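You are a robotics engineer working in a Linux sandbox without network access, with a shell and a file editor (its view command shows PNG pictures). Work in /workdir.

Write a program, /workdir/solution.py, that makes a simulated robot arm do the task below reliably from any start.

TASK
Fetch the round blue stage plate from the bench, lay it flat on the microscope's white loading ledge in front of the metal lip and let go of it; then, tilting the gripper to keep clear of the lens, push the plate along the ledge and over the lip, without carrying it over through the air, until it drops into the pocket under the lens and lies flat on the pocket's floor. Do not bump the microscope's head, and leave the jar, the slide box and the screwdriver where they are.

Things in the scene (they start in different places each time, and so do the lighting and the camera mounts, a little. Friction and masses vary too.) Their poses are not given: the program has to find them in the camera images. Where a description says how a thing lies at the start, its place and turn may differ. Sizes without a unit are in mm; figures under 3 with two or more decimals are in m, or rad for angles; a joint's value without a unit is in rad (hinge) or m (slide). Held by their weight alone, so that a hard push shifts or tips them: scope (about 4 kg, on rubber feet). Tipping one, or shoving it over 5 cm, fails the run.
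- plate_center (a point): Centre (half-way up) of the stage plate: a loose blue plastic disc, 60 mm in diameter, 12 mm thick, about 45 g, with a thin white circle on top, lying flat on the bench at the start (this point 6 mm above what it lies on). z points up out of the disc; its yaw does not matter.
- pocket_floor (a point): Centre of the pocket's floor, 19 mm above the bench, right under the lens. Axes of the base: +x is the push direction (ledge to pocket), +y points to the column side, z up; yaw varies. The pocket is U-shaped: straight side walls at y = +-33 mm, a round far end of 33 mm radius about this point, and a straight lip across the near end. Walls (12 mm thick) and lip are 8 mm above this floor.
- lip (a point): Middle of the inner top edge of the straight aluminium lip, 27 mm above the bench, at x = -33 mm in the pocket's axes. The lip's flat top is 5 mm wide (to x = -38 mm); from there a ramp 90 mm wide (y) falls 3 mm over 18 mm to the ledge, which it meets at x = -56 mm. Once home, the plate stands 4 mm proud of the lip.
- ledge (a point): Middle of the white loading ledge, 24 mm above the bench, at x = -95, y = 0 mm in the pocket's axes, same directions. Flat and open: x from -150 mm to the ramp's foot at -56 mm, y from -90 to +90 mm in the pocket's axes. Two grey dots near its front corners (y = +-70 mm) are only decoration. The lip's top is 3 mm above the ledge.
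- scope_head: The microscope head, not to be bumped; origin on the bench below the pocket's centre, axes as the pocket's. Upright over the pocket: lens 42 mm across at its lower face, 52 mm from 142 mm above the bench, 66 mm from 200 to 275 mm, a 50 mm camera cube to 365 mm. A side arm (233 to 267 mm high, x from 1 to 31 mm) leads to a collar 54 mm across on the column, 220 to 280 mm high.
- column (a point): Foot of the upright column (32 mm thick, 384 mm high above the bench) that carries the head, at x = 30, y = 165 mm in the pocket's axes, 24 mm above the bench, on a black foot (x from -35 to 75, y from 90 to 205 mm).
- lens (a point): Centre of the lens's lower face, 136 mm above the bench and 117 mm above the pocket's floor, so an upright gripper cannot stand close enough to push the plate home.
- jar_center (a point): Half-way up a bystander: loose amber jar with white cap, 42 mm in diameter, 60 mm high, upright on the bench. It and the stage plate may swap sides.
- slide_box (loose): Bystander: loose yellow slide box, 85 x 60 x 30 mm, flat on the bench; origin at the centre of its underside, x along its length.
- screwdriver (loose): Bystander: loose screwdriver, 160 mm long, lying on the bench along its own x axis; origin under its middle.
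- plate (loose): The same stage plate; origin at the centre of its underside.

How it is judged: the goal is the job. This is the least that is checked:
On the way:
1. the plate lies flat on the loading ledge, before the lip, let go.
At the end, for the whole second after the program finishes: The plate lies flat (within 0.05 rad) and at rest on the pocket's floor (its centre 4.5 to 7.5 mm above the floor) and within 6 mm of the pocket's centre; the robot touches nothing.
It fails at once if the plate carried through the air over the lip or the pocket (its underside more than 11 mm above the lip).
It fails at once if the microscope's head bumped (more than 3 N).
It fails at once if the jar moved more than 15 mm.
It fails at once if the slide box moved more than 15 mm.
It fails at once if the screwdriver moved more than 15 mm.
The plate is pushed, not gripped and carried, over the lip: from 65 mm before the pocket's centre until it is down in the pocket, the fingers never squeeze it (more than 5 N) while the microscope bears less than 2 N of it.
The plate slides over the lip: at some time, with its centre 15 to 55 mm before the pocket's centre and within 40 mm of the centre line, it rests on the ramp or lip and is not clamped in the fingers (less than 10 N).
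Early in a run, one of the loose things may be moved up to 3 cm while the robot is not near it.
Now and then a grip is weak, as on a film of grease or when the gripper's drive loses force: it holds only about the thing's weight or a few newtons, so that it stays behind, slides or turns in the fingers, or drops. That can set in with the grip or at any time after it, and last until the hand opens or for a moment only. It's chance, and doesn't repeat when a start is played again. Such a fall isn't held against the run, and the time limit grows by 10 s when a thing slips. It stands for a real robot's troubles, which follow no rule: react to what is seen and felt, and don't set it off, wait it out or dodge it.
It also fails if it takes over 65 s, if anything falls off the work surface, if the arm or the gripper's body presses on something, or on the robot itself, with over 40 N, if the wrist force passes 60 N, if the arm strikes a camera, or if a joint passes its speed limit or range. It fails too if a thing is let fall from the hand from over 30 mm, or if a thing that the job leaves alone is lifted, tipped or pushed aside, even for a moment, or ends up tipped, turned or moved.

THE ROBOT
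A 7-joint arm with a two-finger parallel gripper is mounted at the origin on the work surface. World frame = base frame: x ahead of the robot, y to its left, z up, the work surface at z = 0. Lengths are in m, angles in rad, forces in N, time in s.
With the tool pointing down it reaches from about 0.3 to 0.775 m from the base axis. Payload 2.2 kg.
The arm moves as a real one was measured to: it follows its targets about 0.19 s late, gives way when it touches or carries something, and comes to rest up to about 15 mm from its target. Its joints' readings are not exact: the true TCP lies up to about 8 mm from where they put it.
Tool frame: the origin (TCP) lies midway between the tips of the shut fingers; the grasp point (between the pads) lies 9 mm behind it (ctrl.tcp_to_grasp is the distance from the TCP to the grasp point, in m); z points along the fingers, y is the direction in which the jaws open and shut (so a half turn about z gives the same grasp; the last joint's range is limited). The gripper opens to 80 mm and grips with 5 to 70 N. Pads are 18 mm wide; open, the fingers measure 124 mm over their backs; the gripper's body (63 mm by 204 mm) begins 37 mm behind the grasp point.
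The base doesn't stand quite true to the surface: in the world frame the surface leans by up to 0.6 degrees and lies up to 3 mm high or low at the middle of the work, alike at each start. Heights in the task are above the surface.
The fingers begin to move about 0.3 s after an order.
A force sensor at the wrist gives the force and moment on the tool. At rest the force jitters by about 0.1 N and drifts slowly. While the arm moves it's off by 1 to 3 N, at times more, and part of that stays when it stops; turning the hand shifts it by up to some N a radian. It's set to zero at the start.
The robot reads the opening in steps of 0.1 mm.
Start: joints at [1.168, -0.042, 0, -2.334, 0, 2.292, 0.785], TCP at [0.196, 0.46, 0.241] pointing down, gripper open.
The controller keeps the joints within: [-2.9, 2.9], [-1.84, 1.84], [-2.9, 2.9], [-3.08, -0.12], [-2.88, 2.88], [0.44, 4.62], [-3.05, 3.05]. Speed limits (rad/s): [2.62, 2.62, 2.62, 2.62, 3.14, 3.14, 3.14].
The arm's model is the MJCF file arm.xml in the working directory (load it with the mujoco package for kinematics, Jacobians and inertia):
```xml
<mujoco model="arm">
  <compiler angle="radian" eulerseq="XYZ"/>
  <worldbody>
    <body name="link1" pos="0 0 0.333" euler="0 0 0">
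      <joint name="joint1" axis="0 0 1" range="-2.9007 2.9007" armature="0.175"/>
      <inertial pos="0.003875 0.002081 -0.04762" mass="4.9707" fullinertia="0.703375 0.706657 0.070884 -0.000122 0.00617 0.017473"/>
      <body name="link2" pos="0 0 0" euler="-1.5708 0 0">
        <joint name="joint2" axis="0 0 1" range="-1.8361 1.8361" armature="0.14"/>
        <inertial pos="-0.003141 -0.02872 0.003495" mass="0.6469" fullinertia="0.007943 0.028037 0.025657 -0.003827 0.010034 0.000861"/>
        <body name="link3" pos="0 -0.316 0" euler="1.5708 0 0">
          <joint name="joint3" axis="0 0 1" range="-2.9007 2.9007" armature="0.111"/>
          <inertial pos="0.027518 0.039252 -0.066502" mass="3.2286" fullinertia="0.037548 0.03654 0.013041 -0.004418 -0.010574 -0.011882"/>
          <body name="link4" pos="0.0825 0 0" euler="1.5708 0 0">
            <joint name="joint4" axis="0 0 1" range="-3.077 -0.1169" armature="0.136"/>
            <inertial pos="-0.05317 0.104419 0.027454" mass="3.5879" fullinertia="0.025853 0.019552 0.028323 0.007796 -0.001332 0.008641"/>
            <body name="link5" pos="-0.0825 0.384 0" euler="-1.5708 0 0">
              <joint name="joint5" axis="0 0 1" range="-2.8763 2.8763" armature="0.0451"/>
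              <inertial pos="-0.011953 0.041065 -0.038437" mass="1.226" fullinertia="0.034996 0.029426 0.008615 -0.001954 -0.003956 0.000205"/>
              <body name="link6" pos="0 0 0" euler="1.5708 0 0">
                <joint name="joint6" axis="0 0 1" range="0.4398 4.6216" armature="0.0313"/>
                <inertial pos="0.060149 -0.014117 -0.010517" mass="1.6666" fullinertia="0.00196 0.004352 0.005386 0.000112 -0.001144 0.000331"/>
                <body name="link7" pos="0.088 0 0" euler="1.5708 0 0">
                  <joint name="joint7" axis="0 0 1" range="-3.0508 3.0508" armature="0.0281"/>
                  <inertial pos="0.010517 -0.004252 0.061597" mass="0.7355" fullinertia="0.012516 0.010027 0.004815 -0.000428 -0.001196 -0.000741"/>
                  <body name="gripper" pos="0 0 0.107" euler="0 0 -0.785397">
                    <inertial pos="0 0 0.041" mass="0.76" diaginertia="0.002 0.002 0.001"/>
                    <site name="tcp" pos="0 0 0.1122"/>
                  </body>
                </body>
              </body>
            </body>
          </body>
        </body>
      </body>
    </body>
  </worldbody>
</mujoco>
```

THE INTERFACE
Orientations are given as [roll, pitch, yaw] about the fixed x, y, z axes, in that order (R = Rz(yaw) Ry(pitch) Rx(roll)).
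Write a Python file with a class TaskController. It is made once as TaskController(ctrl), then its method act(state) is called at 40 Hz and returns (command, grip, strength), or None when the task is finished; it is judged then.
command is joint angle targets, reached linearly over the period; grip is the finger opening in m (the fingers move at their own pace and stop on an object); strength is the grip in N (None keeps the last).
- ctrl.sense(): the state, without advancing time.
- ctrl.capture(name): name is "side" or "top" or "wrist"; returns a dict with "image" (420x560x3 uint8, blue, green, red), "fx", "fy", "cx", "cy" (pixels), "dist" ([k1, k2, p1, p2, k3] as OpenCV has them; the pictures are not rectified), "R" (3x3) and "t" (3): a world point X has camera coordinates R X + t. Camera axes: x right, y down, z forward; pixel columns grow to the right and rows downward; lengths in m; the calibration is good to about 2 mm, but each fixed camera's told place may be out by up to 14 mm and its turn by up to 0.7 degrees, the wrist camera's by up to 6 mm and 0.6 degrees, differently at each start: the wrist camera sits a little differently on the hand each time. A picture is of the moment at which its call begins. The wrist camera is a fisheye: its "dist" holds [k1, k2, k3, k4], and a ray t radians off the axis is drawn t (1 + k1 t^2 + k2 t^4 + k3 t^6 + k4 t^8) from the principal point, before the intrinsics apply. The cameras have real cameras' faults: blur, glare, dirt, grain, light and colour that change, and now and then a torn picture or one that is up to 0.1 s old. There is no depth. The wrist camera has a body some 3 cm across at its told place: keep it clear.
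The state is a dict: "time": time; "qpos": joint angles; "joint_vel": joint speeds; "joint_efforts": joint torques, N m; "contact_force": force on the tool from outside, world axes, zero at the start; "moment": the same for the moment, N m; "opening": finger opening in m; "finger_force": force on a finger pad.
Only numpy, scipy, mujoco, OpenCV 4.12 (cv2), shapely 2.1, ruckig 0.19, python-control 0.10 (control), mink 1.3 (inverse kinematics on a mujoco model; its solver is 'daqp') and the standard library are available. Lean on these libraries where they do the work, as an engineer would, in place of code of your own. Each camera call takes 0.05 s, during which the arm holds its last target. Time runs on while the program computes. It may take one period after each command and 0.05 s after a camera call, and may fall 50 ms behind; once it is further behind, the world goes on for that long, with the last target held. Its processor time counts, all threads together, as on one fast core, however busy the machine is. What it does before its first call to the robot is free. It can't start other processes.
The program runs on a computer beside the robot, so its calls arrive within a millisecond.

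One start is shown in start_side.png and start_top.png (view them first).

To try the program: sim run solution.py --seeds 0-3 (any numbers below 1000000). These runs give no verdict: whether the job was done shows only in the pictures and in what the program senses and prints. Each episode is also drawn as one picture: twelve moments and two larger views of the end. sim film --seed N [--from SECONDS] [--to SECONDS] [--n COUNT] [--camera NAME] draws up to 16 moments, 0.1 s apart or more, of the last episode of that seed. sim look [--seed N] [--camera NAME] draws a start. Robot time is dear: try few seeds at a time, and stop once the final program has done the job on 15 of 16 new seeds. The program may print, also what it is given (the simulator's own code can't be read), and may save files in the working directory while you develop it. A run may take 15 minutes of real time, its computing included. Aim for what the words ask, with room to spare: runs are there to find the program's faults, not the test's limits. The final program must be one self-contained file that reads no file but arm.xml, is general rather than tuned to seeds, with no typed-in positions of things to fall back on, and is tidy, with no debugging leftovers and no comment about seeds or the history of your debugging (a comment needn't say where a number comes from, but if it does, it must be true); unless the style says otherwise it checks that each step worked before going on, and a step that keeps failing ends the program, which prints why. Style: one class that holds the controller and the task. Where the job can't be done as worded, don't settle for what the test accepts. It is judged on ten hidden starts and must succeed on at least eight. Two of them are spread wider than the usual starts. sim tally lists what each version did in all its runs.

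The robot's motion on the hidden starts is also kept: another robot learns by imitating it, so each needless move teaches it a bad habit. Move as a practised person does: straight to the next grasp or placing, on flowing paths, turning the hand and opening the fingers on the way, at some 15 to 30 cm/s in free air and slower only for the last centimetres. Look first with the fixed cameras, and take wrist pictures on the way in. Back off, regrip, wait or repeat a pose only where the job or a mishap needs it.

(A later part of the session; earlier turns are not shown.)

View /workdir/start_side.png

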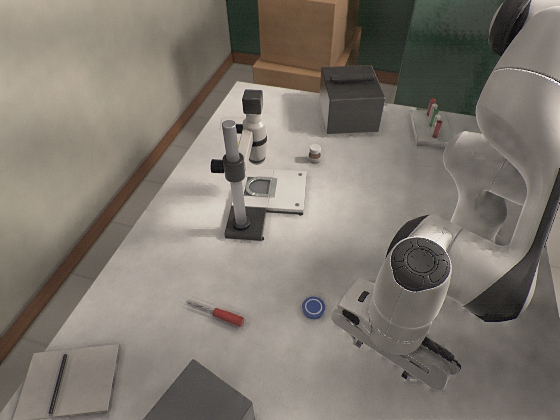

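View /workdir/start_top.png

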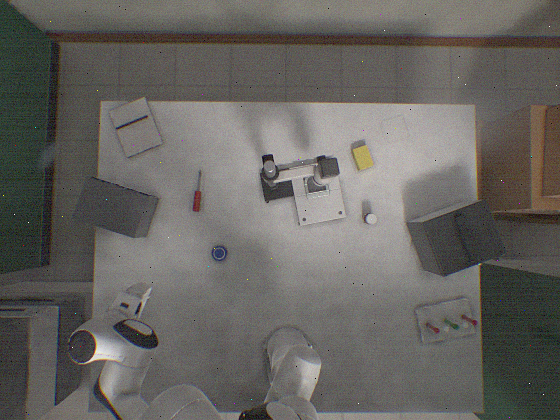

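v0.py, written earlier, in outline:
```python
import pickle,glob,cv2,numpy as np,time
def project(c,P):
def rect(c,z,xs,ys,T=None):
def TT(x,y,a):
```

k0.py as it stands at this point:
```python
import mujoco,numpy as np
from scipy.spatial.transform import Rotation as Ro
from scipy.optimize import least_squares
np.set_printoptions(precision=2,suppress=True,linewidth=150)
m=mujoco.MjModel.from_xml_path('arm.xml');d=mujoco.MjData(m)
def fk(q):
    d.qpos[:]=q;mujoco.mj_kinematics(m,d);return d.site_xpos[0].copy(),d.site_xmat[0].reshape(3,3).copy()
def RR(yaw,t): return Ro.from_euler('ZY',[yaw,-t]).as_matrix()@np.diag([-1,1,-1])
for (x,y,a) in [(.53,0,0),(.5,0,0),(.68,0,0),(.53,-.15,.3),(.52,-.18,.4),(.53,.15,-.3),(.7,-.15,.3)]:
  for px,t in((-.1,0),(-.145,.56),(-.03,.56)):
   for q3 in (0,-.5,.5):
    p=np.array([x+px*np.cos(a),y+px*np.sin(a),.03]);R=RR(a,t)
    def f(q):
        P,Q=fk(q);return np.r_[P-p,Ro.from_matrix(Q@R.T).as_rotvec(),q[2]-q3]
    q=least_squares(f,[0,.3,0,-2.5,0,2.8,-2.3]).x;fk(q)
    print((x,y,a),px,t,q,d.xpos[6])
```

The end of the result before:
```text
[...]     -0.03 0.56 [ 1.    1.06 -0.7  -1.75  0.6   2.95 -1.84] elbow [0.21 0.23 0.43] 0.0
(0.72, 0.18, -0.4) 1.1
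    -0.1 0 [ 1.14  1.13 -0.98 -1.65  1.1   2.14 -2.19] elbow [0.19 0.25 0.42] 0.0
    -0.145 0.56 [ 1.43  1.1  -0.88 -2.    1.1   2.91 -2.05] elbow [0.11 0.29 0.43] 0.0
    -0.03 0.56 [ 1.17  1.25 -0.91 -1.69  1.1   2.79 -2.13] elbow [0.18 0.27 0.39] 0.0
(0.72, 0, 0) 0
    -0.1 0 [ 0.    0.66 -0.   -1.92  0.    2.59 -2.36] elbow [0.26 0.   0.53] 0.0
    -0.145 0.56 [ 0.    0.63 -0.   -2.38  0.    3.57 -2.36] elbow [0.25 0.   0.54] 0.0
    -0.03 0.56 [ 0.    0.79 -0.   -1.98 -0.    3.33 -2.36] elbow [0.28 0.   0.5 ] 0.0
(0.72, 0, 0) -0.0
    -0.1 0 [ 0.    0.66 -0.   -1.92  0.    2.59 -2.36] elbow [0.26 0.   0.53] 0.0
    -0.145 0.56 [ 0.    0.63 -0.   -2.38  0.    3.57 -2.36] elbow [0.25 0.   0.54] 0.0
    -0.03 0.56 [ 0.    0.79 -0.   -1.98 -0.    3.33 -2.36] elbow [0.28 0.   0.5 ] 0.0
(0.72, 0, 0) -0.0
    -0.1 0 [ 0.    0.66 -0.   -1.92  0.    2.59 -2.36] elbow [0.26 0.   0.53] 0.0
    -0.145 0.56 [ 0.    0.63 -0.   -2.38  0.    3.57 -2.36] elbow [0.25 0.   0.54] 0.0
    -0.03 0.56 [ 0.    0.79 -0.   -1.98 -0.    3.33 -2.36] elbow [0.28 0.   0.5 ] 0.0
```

```bash
cd /workdir; cat > probe.py <<'E'
import pickle, numpy as np, time, mujoco, mink
from scipy.spatial.transform import Rotation as Ro
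def RR(yaw,t): return Ro.from_euler('ZY',[yaw,-t]).as_matrix()@np.diag([-1.,1,-1])
class TaskController:
    def __init__(s, ctrl):
        s.c=ctrl; s.m=mujoco.MjModel.from_xml_path('arm.xml'); s.cfg=mink.Configuration(s.m)
        s.ft=mink.FrameTask('tcp','site',100.,30.); s.pt=mink.PostureTask(s.m,[.01,.01,.1,.01,.3,.01,.01])
        s.lim=[mink.ConfigurationLimit(s.m)]
        s.log=[];s.ims=[];s.g=s.run();s.grip=.08
    def ik(s,p):
        s.ft.set_target(mink.SE3.from_rotation_and_translation(mink.SO3.from_matrix(RR(p[3],p[4])),p[:3]))
        q=s.cfg.q.copy();q[2]=q[4]=0;s.pt.set_target(q)
        for _ in range(2): s.cfg.integrate_inplace(mink.solve_ik(s.cfg,[s.ft,s.pt],1.,'daqp',1e-3,limits=s.lim),1.)
        return s.cfg.q.copy()
    def mv(s,g,T,hold=0,cap=0,stop=False):
        p0=s.p.copy();g=np.array(g,float);t0=s.st['time'];k=0
        while s.st['time']<t0+T+hold:
            u=min(1,(s.st['time']+.025-t0)/T);u=u if stop else u**3*(10-15*u+6*u*u)
            s.p=p0+(g-p0)*u
            if stop and s.st['contact_force'][2]-s.f0>8:break
            yield s.ik(s.p)
            k+=1
            if cap and k%cap==0:s.cap()
        s.cap()
    def cap(s):
        st=s.c.sense();s.ims.append((st,s.c.capture('wrist')))
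    def run(s):
        s.cfg.update(s.st['qpos']);s.p=np.array([.1966,.4602,.242,1.167-np.pi,0])
        P=[.476,.31];S=np.array([.649,.045]);a=.263;u=np.array([np.cos(a),np.sin(a)])
        s.cap()
        yield from s.mv([*P,.1,0,0],2,1.5)
        yield from s.mv([*P,.035,0,0],1,1.5)
        yield from s.mv([*P,.1,0,0],1,1)
        yield from s.mv([*(S-.18*u),.12,a,0],1.8,1,cap=8)
        yield from s.mv([*(S-.12*u),.06,a,0],1.,1)
        s.grip=.03
        yield from s.mv([*(S-.125*u),.055,a,.56],1.5,1.5)
        s.f0=s.st['contact_force'][2]
        yield from s.mv([*(S-.125*u),.0,a,.56],3,0,stop=True)
        yield from s.mv(s.p,.1,.6)
        yield from s.mv(s.p+[0,0,.02,0,0],1,1)
        yield from s.mv(s.p+[*(.06*u),0,0,0],2,1,cap=20)
        pickle.dump((s.log,s.ims),open('data/probe.pkl','wb'))
    def act(s, st):
        s.st=st
        q=next(s.g,None)
        if q is None:return None
        s.log.append((st,q,s.p.copy(),s.grip))
        return q,s.grip,20
E
sim run probe.py --seeds 1; cat > pl.py <<'E'
import cv2,numpy as np
def plot(t,panels,fn,W=1800,H=220):
    o=[]
    for name,Y in panels:
        Y=np.array(Y).reshape(len(t),-1);im=np.full((H,W,3),255,'u1');lo,hi=np.nanmin(Y),np.nanmax(Y);hi+=1e-9
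        X=lambda x:(50+(x-t[0])/(t[-1]-t[0])*(W-60));V=lambda y:(H-10-(y-lo)/(hi-lo)*(H-25))
        for s in range(int(t[0])+1,int(t[-1])+1):cv2.line(im,(int(X(s)),0),(int(X(s)),H),(225,)*3);cv2.putText(im,str(s),(int(X(s)),H-2),0,.4,(0,0,0))
        for y in np.linspace(lo,hi,5):cv2.putText(im,'%.3g'%y,(0,int(V(y))),0,.4,(0,0,0));cv2.line(im,(50,int(V(y))),(W,int(V(y))),(235,)*3)
        if lo<0<hi:cv2.line(im,(50,int(V(0))),(W,int(V(0))),(130,)*3)
        for k in range(Y.shape[1]):cv2.polylines(im,[np.c_[X(np.array(t)),V(Y[:,k])].astype('i4')],False,[(0,0,255),(0,160,0),(255,0,0),(0,150,200),(200,0,200),(200,180,0),(0,0,0)][k%7],1,cv2.LINE_AA)
        cv2.putText(im,name,(60,14),0,.55,(0,0,0));o.append(im)
    cv2.imwrite(fn,np.vstack(o))
E
cat > a0.py <<'E'
import pickle;from pl import *
exec(open('k0.py').read().split('for (x,y,a)')[0])
log,ims=pickle.load(open('data/probe.pkl','rb'))
t=np.array([l[0]['time'] for l in log]);q=np.array([l[0]['qpos'] for l in log]);c=np.array([l[1] for l in log])
P=np.array([fk(x)[0] for x in q]);cd=np.array([np.interp(t-.19,t+.025,x) for x in c.T]).T;C=np.array([fk(x)[0] for x in cd])
plot(t,[('cmd',c),('q-cmd(delayed) mrad',1e3*(q-cd)),('tcp err mm',1e3*(P-C)),('z',np.c_[P[:,2],C[:,2]].clip(0,.07)),('F',[l[0]['contact_force'] for l in log]),('open',[(l[0]['opening'],l[3]) for l in log])],'z.png')
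o=[(255*(i[1]['image']/255.)**.6).astype('u1') for i in ims];print(len(o),[round(i[0]['time'],1) for i in ims])
o=[o[i] for i in (1,2,8,10,13,14,15,17,18,20,22,-1)]
cv2.imwrite('m_w.png',np.vstack([np.hstack(o[i:i+4]) for i in (0,4,8)]))
E
python a0.py
```

View /workdir/z.png

View /workdir/m_w.png

```text
seed 1: ran (25.2 s)
  peaks (forces smoothed over 0.04 s; joint_speed as a share of its limit): {'wrist_N': 11.68, 'joint_speed': 0.67}
seed 1 drawn, picture: /workdir/pics/film_25_1.png
1 run
27 [0.0, 3.5, 6.0, 8.0, 8.2, 8.5, 8.8, 9.0, 9.2, 9.5, 9.8, 10.0, 10.2, 10.5, 10.8, 10.8, 12.8, 15.8, 18.1, 18.9, 20.9, 21.4, 21.9, 22.5, 23.1, 23.6, 23.9]
```

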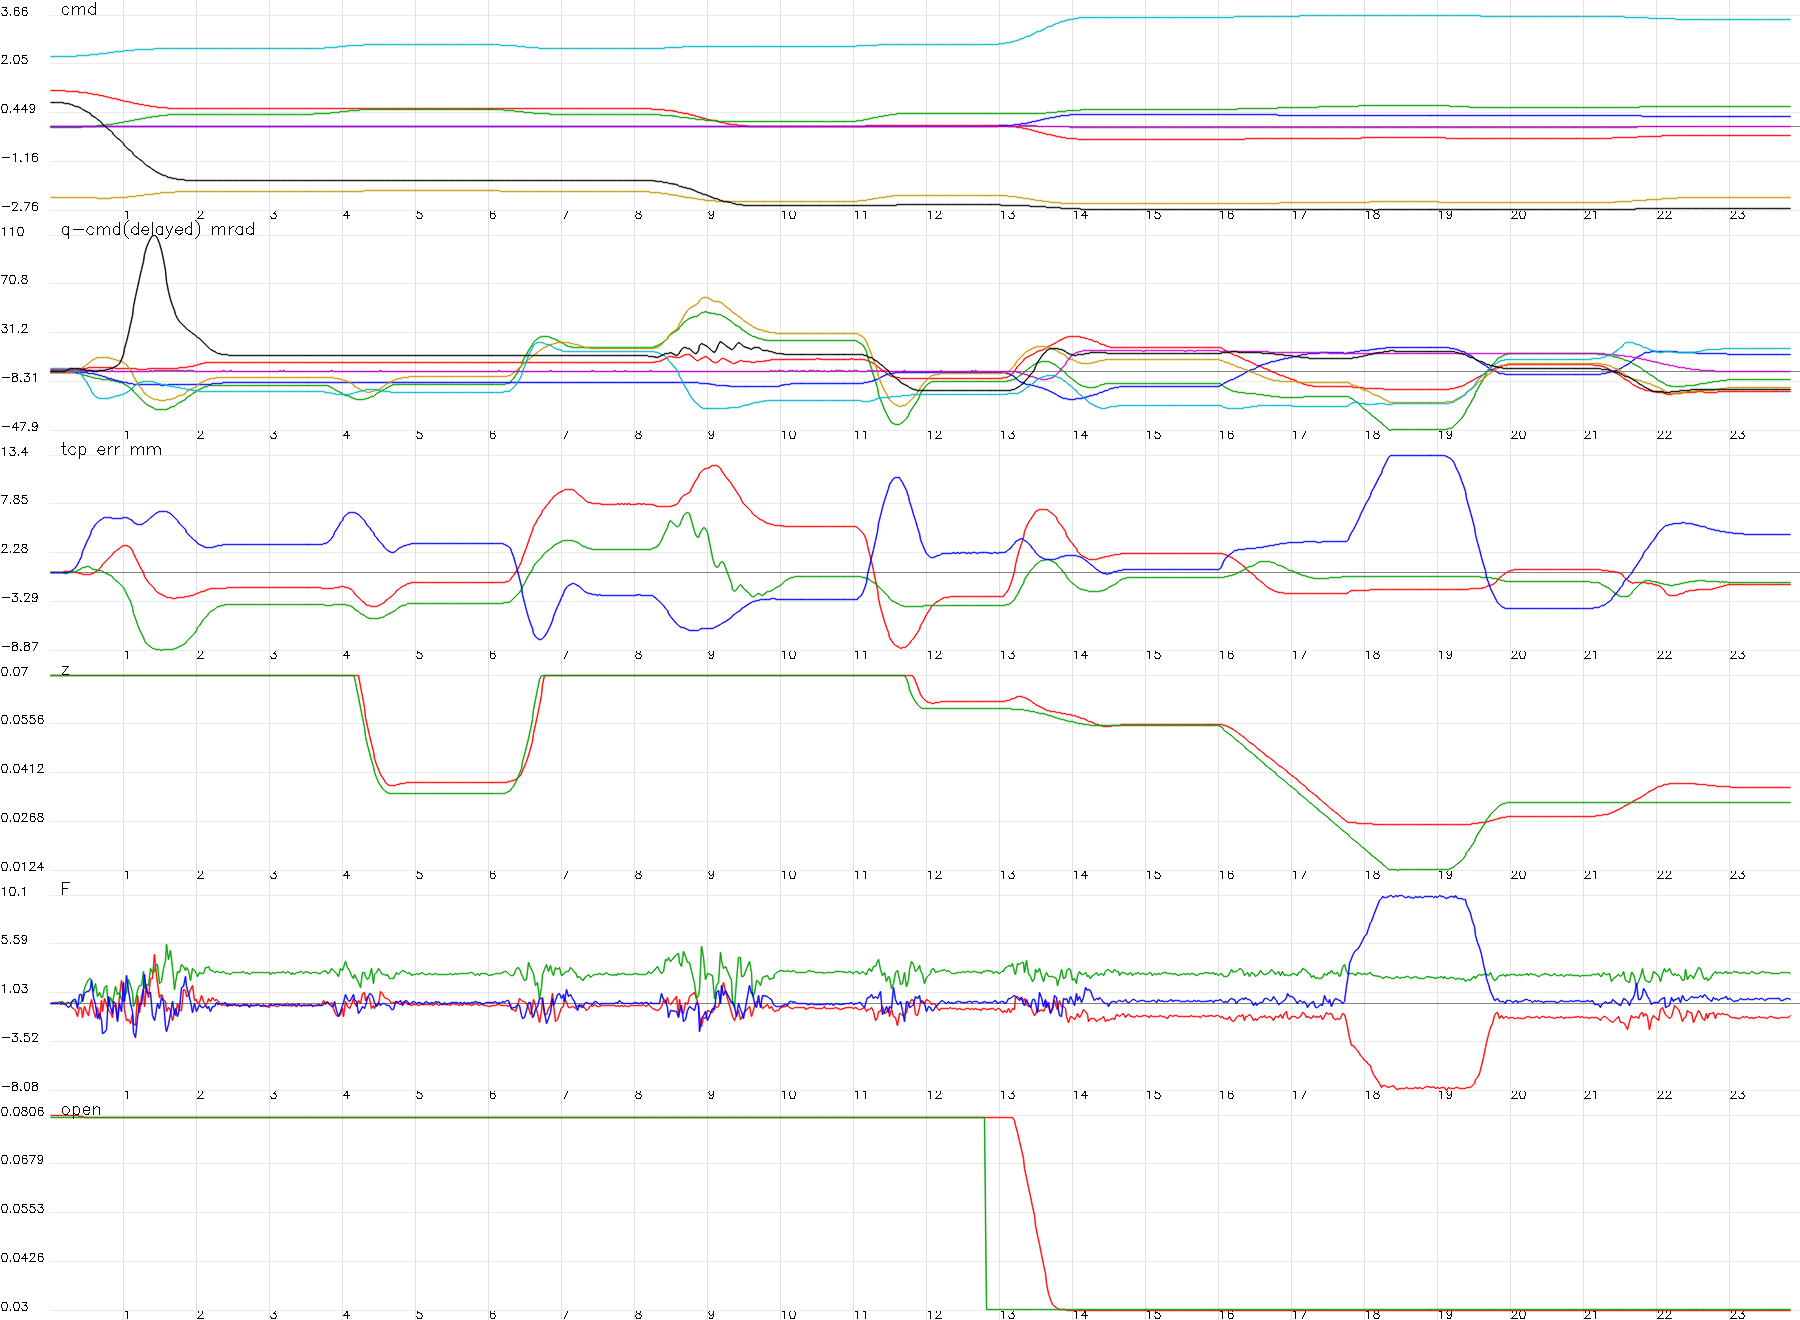

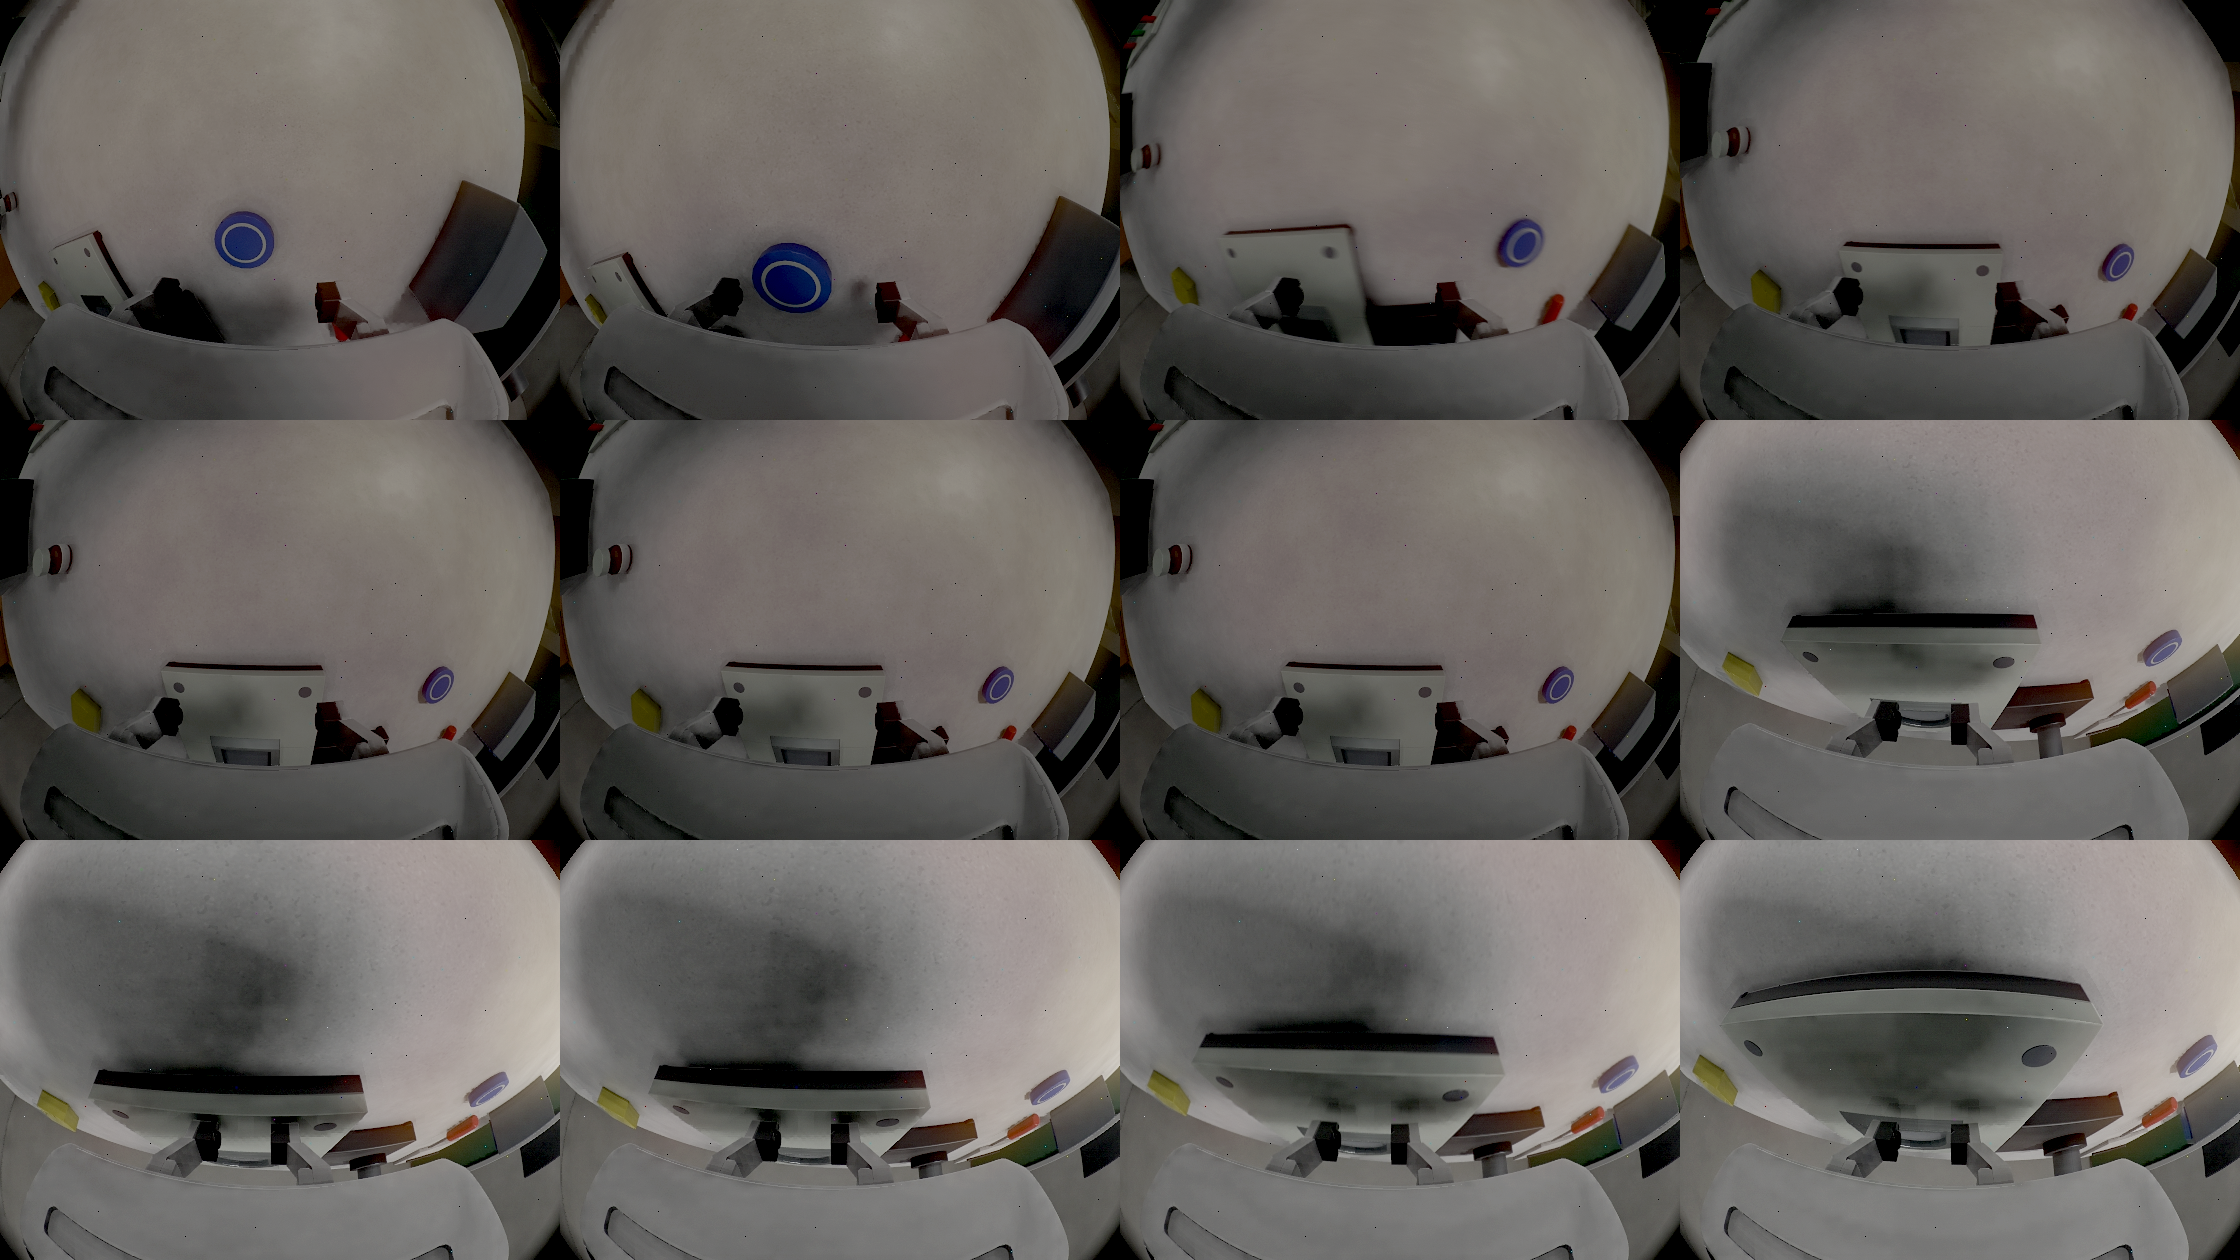

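```bash
cd /workdir; cat > a1.py <<'E'
import pickle;from pl import *
exec(open('k0.py').read().split('for (x,y,a)')[0])
from scipy.signal import savgol_filter
log,ims=pickle.load(open('data/probe.pkl','rb'))
t=np.array([l[0]['time'] for l in log]);q=np.array([l[0]['qpos'] for l in log]);c=np.array([l[1] for l in log])
v=np.array([l[0]['joint_vel'] for l in log]);tau=np.array([l[0]['joint_efforts'] for l in log])
a=savgol_filter(v,5,2,deriv=1,delta=.025,axis=0)
Js=[];G=[];Ma=[]
for i,x in enumerate(q):
    d.qpos[:]=x;d.qvel[:]=0;mujoco.mj_forward(m,d);J=np.zeros((6,7));mujoco.mj_jacSite(m,d,J[:3],J[3:],0);Js.append(J);G.append(d.qfrc_bias.copy())
    r=np.zeros(7);mujoco.mj_mulM(m,d,r,a[i]);Ma.append(r)
Js=np.array(Js);G=np.array(G);Ma=np.array(Ma)
ok=((t<7.9)|(t>11))&((t<17.5)|(t>20))
mov=(abs(v)>.02)&ok[:,None]
def res(p,full=False):
    dl=p[0];Kq=p[1:8];Kx=np.repeat([750,p[8]],3);Dq=p[9:16];Dx=np.repeat(p[16:18],3);f=p[18:25];b=p[25:32]
    e=np.array([np.interp(t-dl,t+.025,x) for x in c.T]).T-q
    K=np.einsum('nki,k,nkj->nij',Js,Kx,Js)+np.diag(Kq);D=np.einsum('nki,k,nkj->nij',Js,Dx,Js)+np.diag(Dq)
    r=np.einsum('nij,nj->ni',K,e)-np.einsum('nij,nj->ni',D,v)-Ma
    if full:return r
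    return np.r_[(r-f*np.sign(v)-b)[mov],.1*(p/p0-1)[:25],b*.1]
p0=np.r_[.05,40,30,50,25,35,25,10,15,4,6,5,5,3,2,1,37,2,[.5]*7,[1]*7]
p=least_squares(res,p0,loss='soft_l1',f_scale=.1).x;print(p, res(p).std())
r=res(p,True)
plot(t,[('j%d fric, v, tau-g'%(j+1),np.c_[r[:,j].clip(-3,3),(v[:,j]*5).clip(-1,1),(tau-G)[:,j].clip(-3,3)]) for j in range(7)],'z.png')
print(q[(t>2.8)&(t<3.4)].std(0)*1e3,v[(t>2.8)&(t<3.4)].std(0)*1e3)
E
python a1.py
```

View /workdir/z.png

```text
[  0.11  69.22  34.73  40.59  29.76  45.74  85.49  11.54 -11.37   8.63   6.88   2.16   7.17   3.65   4.38   0.38  51.86  -0.25   0.92   1.53   0.72
   1.17   0.54   2.05   0.07   0.68   0.02   0.36  -0.95  -0.14   0.07   0.05] 0.2938065110562806
[0.   0.   0.   0.   0.   0.   0.01] [0.95 0.88 0.89 1.48 0.88 1.14 1.23]
```

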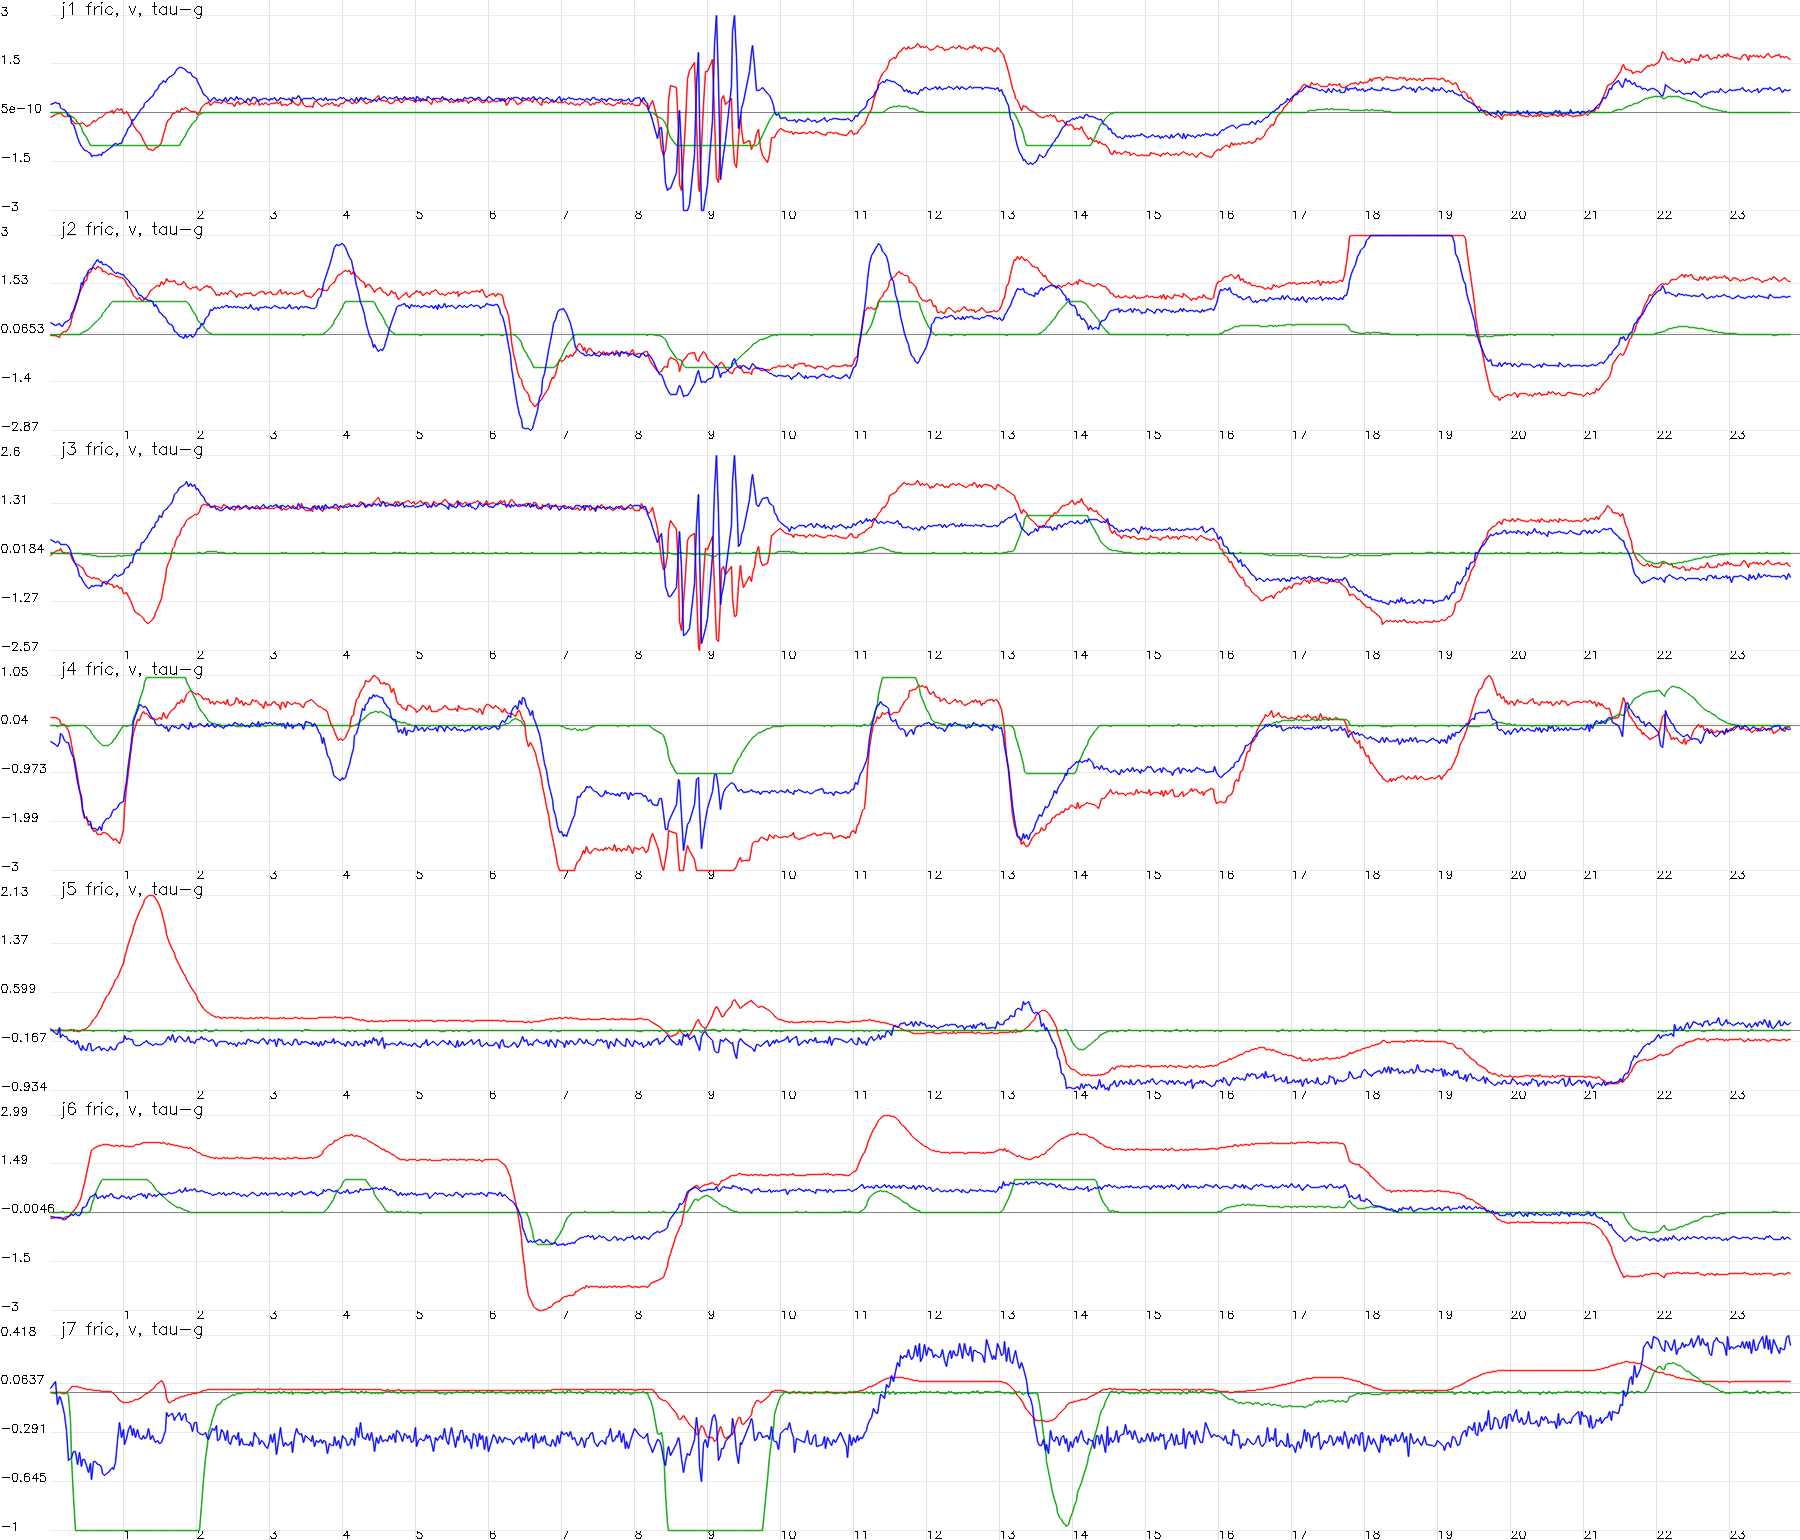

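```bash
cd /workdir; cat > a2.py <<'E'
exec(open('a1.py').read().split('ok=')[0])
ok=((t<7.9)|(t>11))&(t>2)
def res(p,full=False):
    dl=p[0];Kq=p[1:8];Kx=np.repeat(p[8:10],3);Dq=p[10:17];Dx=np.repeat(p[17:19],3);b=p[19:26]
    e=np.array([np.interp(t-dl,t+.025,x) for x in c.T]).T-q
    K=np.einsum('nki,k,nkj->nij',Js,Kx,Js)+np.diag(Kq);D=np.einsum('nki,k,nkj->nij',Js,Dx,Js)+np.diag(Dq)
    r=np.einsum('nij,nj->ni',K,e)-np.einsum('nij,nj->ni',D,v)
    if full:return r
    return (r+b-(tau-G))[ok].ravel()
p0=np.r_[.03,40,30,50,25,35,25,10,750,15,4,6,5,5,3,2,1,37,2,[0]*7]
p=least_squares(res,p0,loss='soft_l1',f_scale=.1,x_scale=abs(p0)+.1).x;print(p, res(p).reshape(-1,7).std(0))
r=res(p,True)-Ma
for j in range(7):
    k=(abs(v[:,j])>.01)&ok&((t<17.5)|(t>20)); print(j,np.linalg.lstsq(np.c_[np.sign(v[k,j]),v[k,j],np.ones(k.sum())],r[k,j])[0])
print(abs(v).max(0))
E
python a2.py
```

```text
[  0.06  34.6   40.    58.5   23.57  37.73  25.84  16.4  298.05   6.48   4.51   8.53   8.63   4.93   4.77   2.07   2.06  23.23   1.13   0.02   0.15
   0.08  -0.3   -0.09  -0.01  -0.03] [0.16 0.08 0.14 0.16 0.08 0.11 0.06]
0 [0.58 0.53 0.21]
1 [ 1.05  0.02 -0.16]
2 [ 0.79 -0.13  0.08]
3 [ 0.63  0.34 -0.36]
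4 [ 0.4  -0.31 -0.4 ]
5 [ 0.83  0.06 -0.  ]
6 [ 0.33 -0.   -0.01]
[0.66 0.47 0.53 0.42 0.06 1.1  2.12]
```

```bash
cd /workdir; cat > v2.py <<'E'
from v0 import *
exec(open('k0.py').read().split('for (x,y,a)')[0])
rows=[]
for f in fs[:12]:
    D=pickle.load(open(f,'rb'));c=D['wrist'][0];p,R=fk(D['state']['qpos'])
    im=c['image'].astype('f4');im=(255*(im/np.percentile(im[250:340,100:400],95)).clip(0,1)**.6).astype('u1')
    o=[]
    for s,x0 in((-1,130),(1,300)):
        z=cv2.resize(im[262:332,x0:x0+70],None,fx=5,fy=5,interpolation=cv2.INTER_CUBIC)
        P=np.array([[x,s*y,zz] for x in(-.009,.009) for y in (.0403,) for zz in (0,-.018)]+[[.009,s*.05,0]])@R.T+p
        for u in project(c,P): cv2.circle(z,tuple(((u-[x0,262]+.5)*5).astype(int)),2,(0,255,0),-1)
        o.append(z)
    rows.append(np.hstack(o))
cv2.imwrite('z.png',np.vstack([np.hstack(rows[i:i+3]) for i in (0,3,6,9)]))
E
python v2.py
```

View /workdir/z.png

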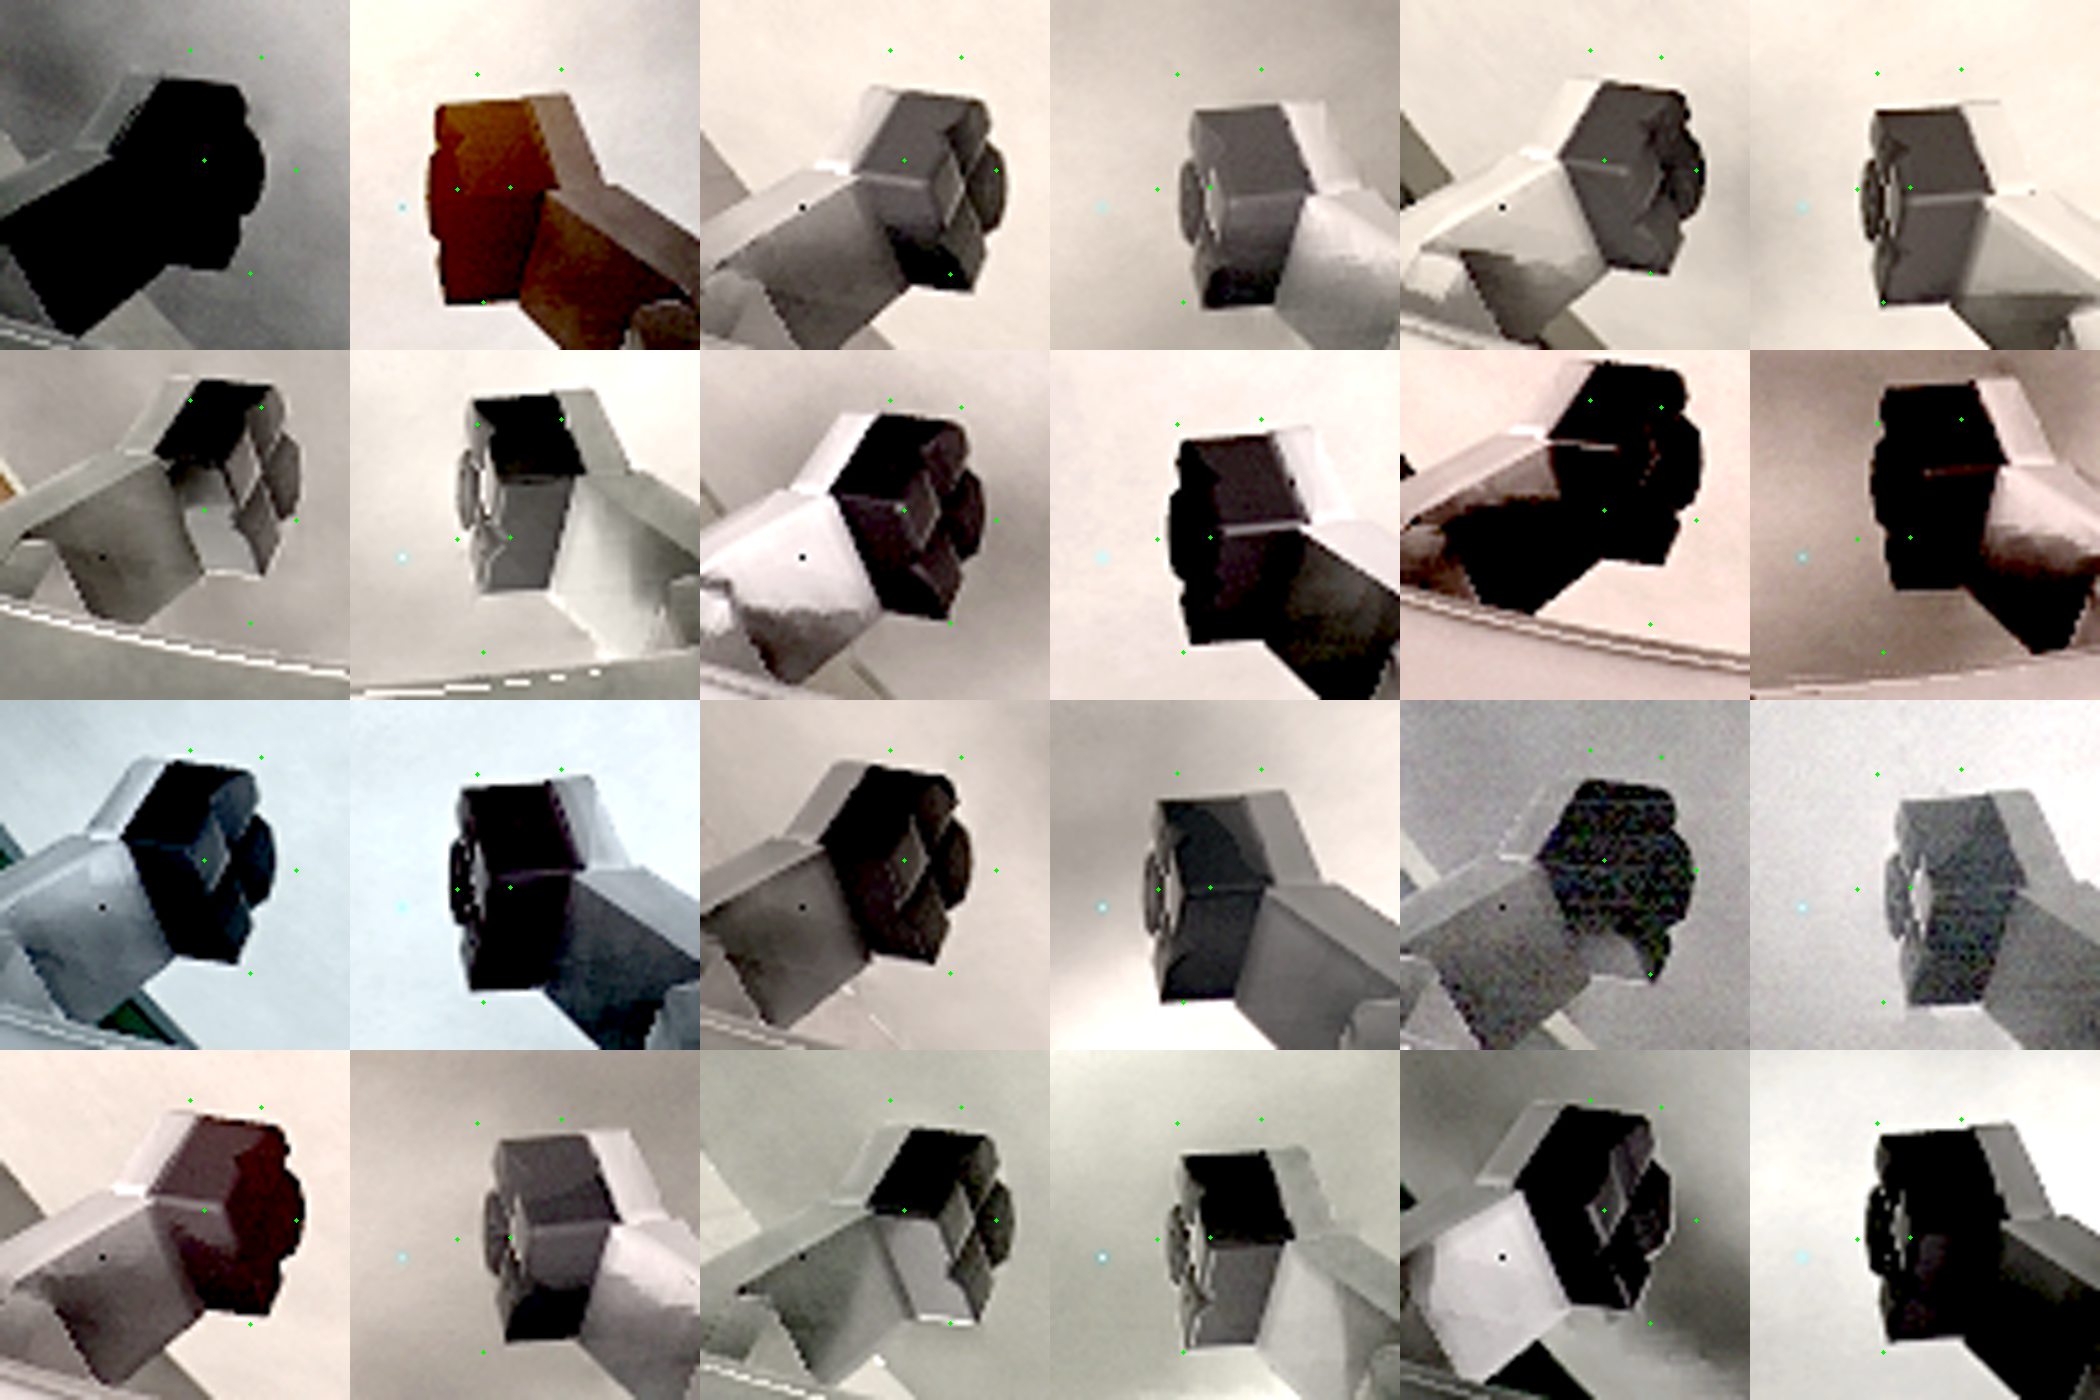

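```bash
cd /workdir; cat > v3.py <<'E'
from v0 import *
exec(open('k0.py').read().split('for (x,y,a)')[0])
G=[]
for f in fs:
    D=pickle.load(open(f,'rb'));c=D['wrist'][0];p,R=fk(D['state']['qpos'])
    g=np.mean([x['image'].astype('f4').mean(-1) for x in D['wrist']],0);G.append((g/np.percentile(g[270:330,140:360],70)).clip(0,1).astype('f4'))
o=[]
for s,x0 in((-1,130),(1,300)):
    sh=np.zeros((len(G),2));ref=G[6][262:332,x0:x0+70]
    for it in range(4):
        msk=np.zeros((70,70),'f4');msk[8:62,(28 if s<0 else 10):(62 if s<0 else 42)]=1
        gr=lambda a:np.dstack([cv2.Sobel(a,5,1,0),cv2.Sobel(a,5,0,1)])
        for i,g in enumerate(G):
            r=cv2.matchTemplate(gr(g[247:347,x0-15:x0+85]),gr(ref)*msk[...,None],cv2.TM_CCORR);y,x=np.unravel_index(r.argmax(),r.shape)
            f=lambda a,b,c:.5*(a-c)/(a-2*b+c)
            sh[i]=x-15+f(*r[y,x-1:x+2]),y-15+f(*r[y-1:y+2,x])
        sh-=sh.mean(0)
        ref=np.mean([cv2.getRectSubPix(g,(70,70),(x0+34.5+a,296.5+b)) for g,(a,b) in zip(G,sh)],0)
    print(sh.T.round(1),sh.std(0))
    z=cv2.cvtColor((cv2.resize(ref,None,fx=12,fy=12,interpolation=cv2.INTER_CUBIC).clip(0,1)*255).astype('u1'),8)
    for P,col in (([[.0087,.047,-.0005],[.0087,.0415,-.0005],[-.0087,.0415,-.0005],[-.0087,.0415,-.018],[-.0087,.047,-.018]],(0,255,0)),([[.004,.0403,-.002],[-.004,.0403,-.002],[-.0065,.0403,-.005]],(0,0,255))):
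        u=project(c,(np.array(P)*[1,s,1])@R.T+p);cv2.polylines(z,[((u-[x0,262]+.5)*12).astype('i4')],False,col)
    o.append(z)
cv2.imwrite('z.png',np.hstack(o))
E
python v3.py
```

View /workdir/z.png

```text
[[ -4.6   4.2   3.8   3.   -0.5   3.2  -2.3  -3.    1.2   3.6   5.6  -3.4  -1.8   3.7  -9.8  -1.7   3.2  -4.4  -3.3   0.9  -0.2  -0.5   4.   -1. ]
 [  1.7   5.1   2.7  -7.6  -0.3 -10.7  -0.9  -0.1   2.8  -0.    2.2  -1.9  -0.1   1.   -1.3   4.3   2.9  -4.4  -1.2   6.1  -0.1  -3.6  -0.3   3.8]] [3.65 3.77]
[[ -7.    4.    0.1  -0.2   1.5   2.2  -2.4  -3.6   5.6   4.8   1.4   1.1  -7.6   5.8  -8.1  -1.5   2.7  -0.2  -5.7   2.6   1.3   0.8   0.2   2.2]
 [  2.    3.    3.   -9.3  -0.6 -11.1  -1.    1.4   1.9  -0.8   1.9  -1.4  -0.6   0.6   0.4   5.5   1.9  -2.9   0.5   6.8  -0.9  -3.4  -1.7   4.7]] [3.88 3.93]
```

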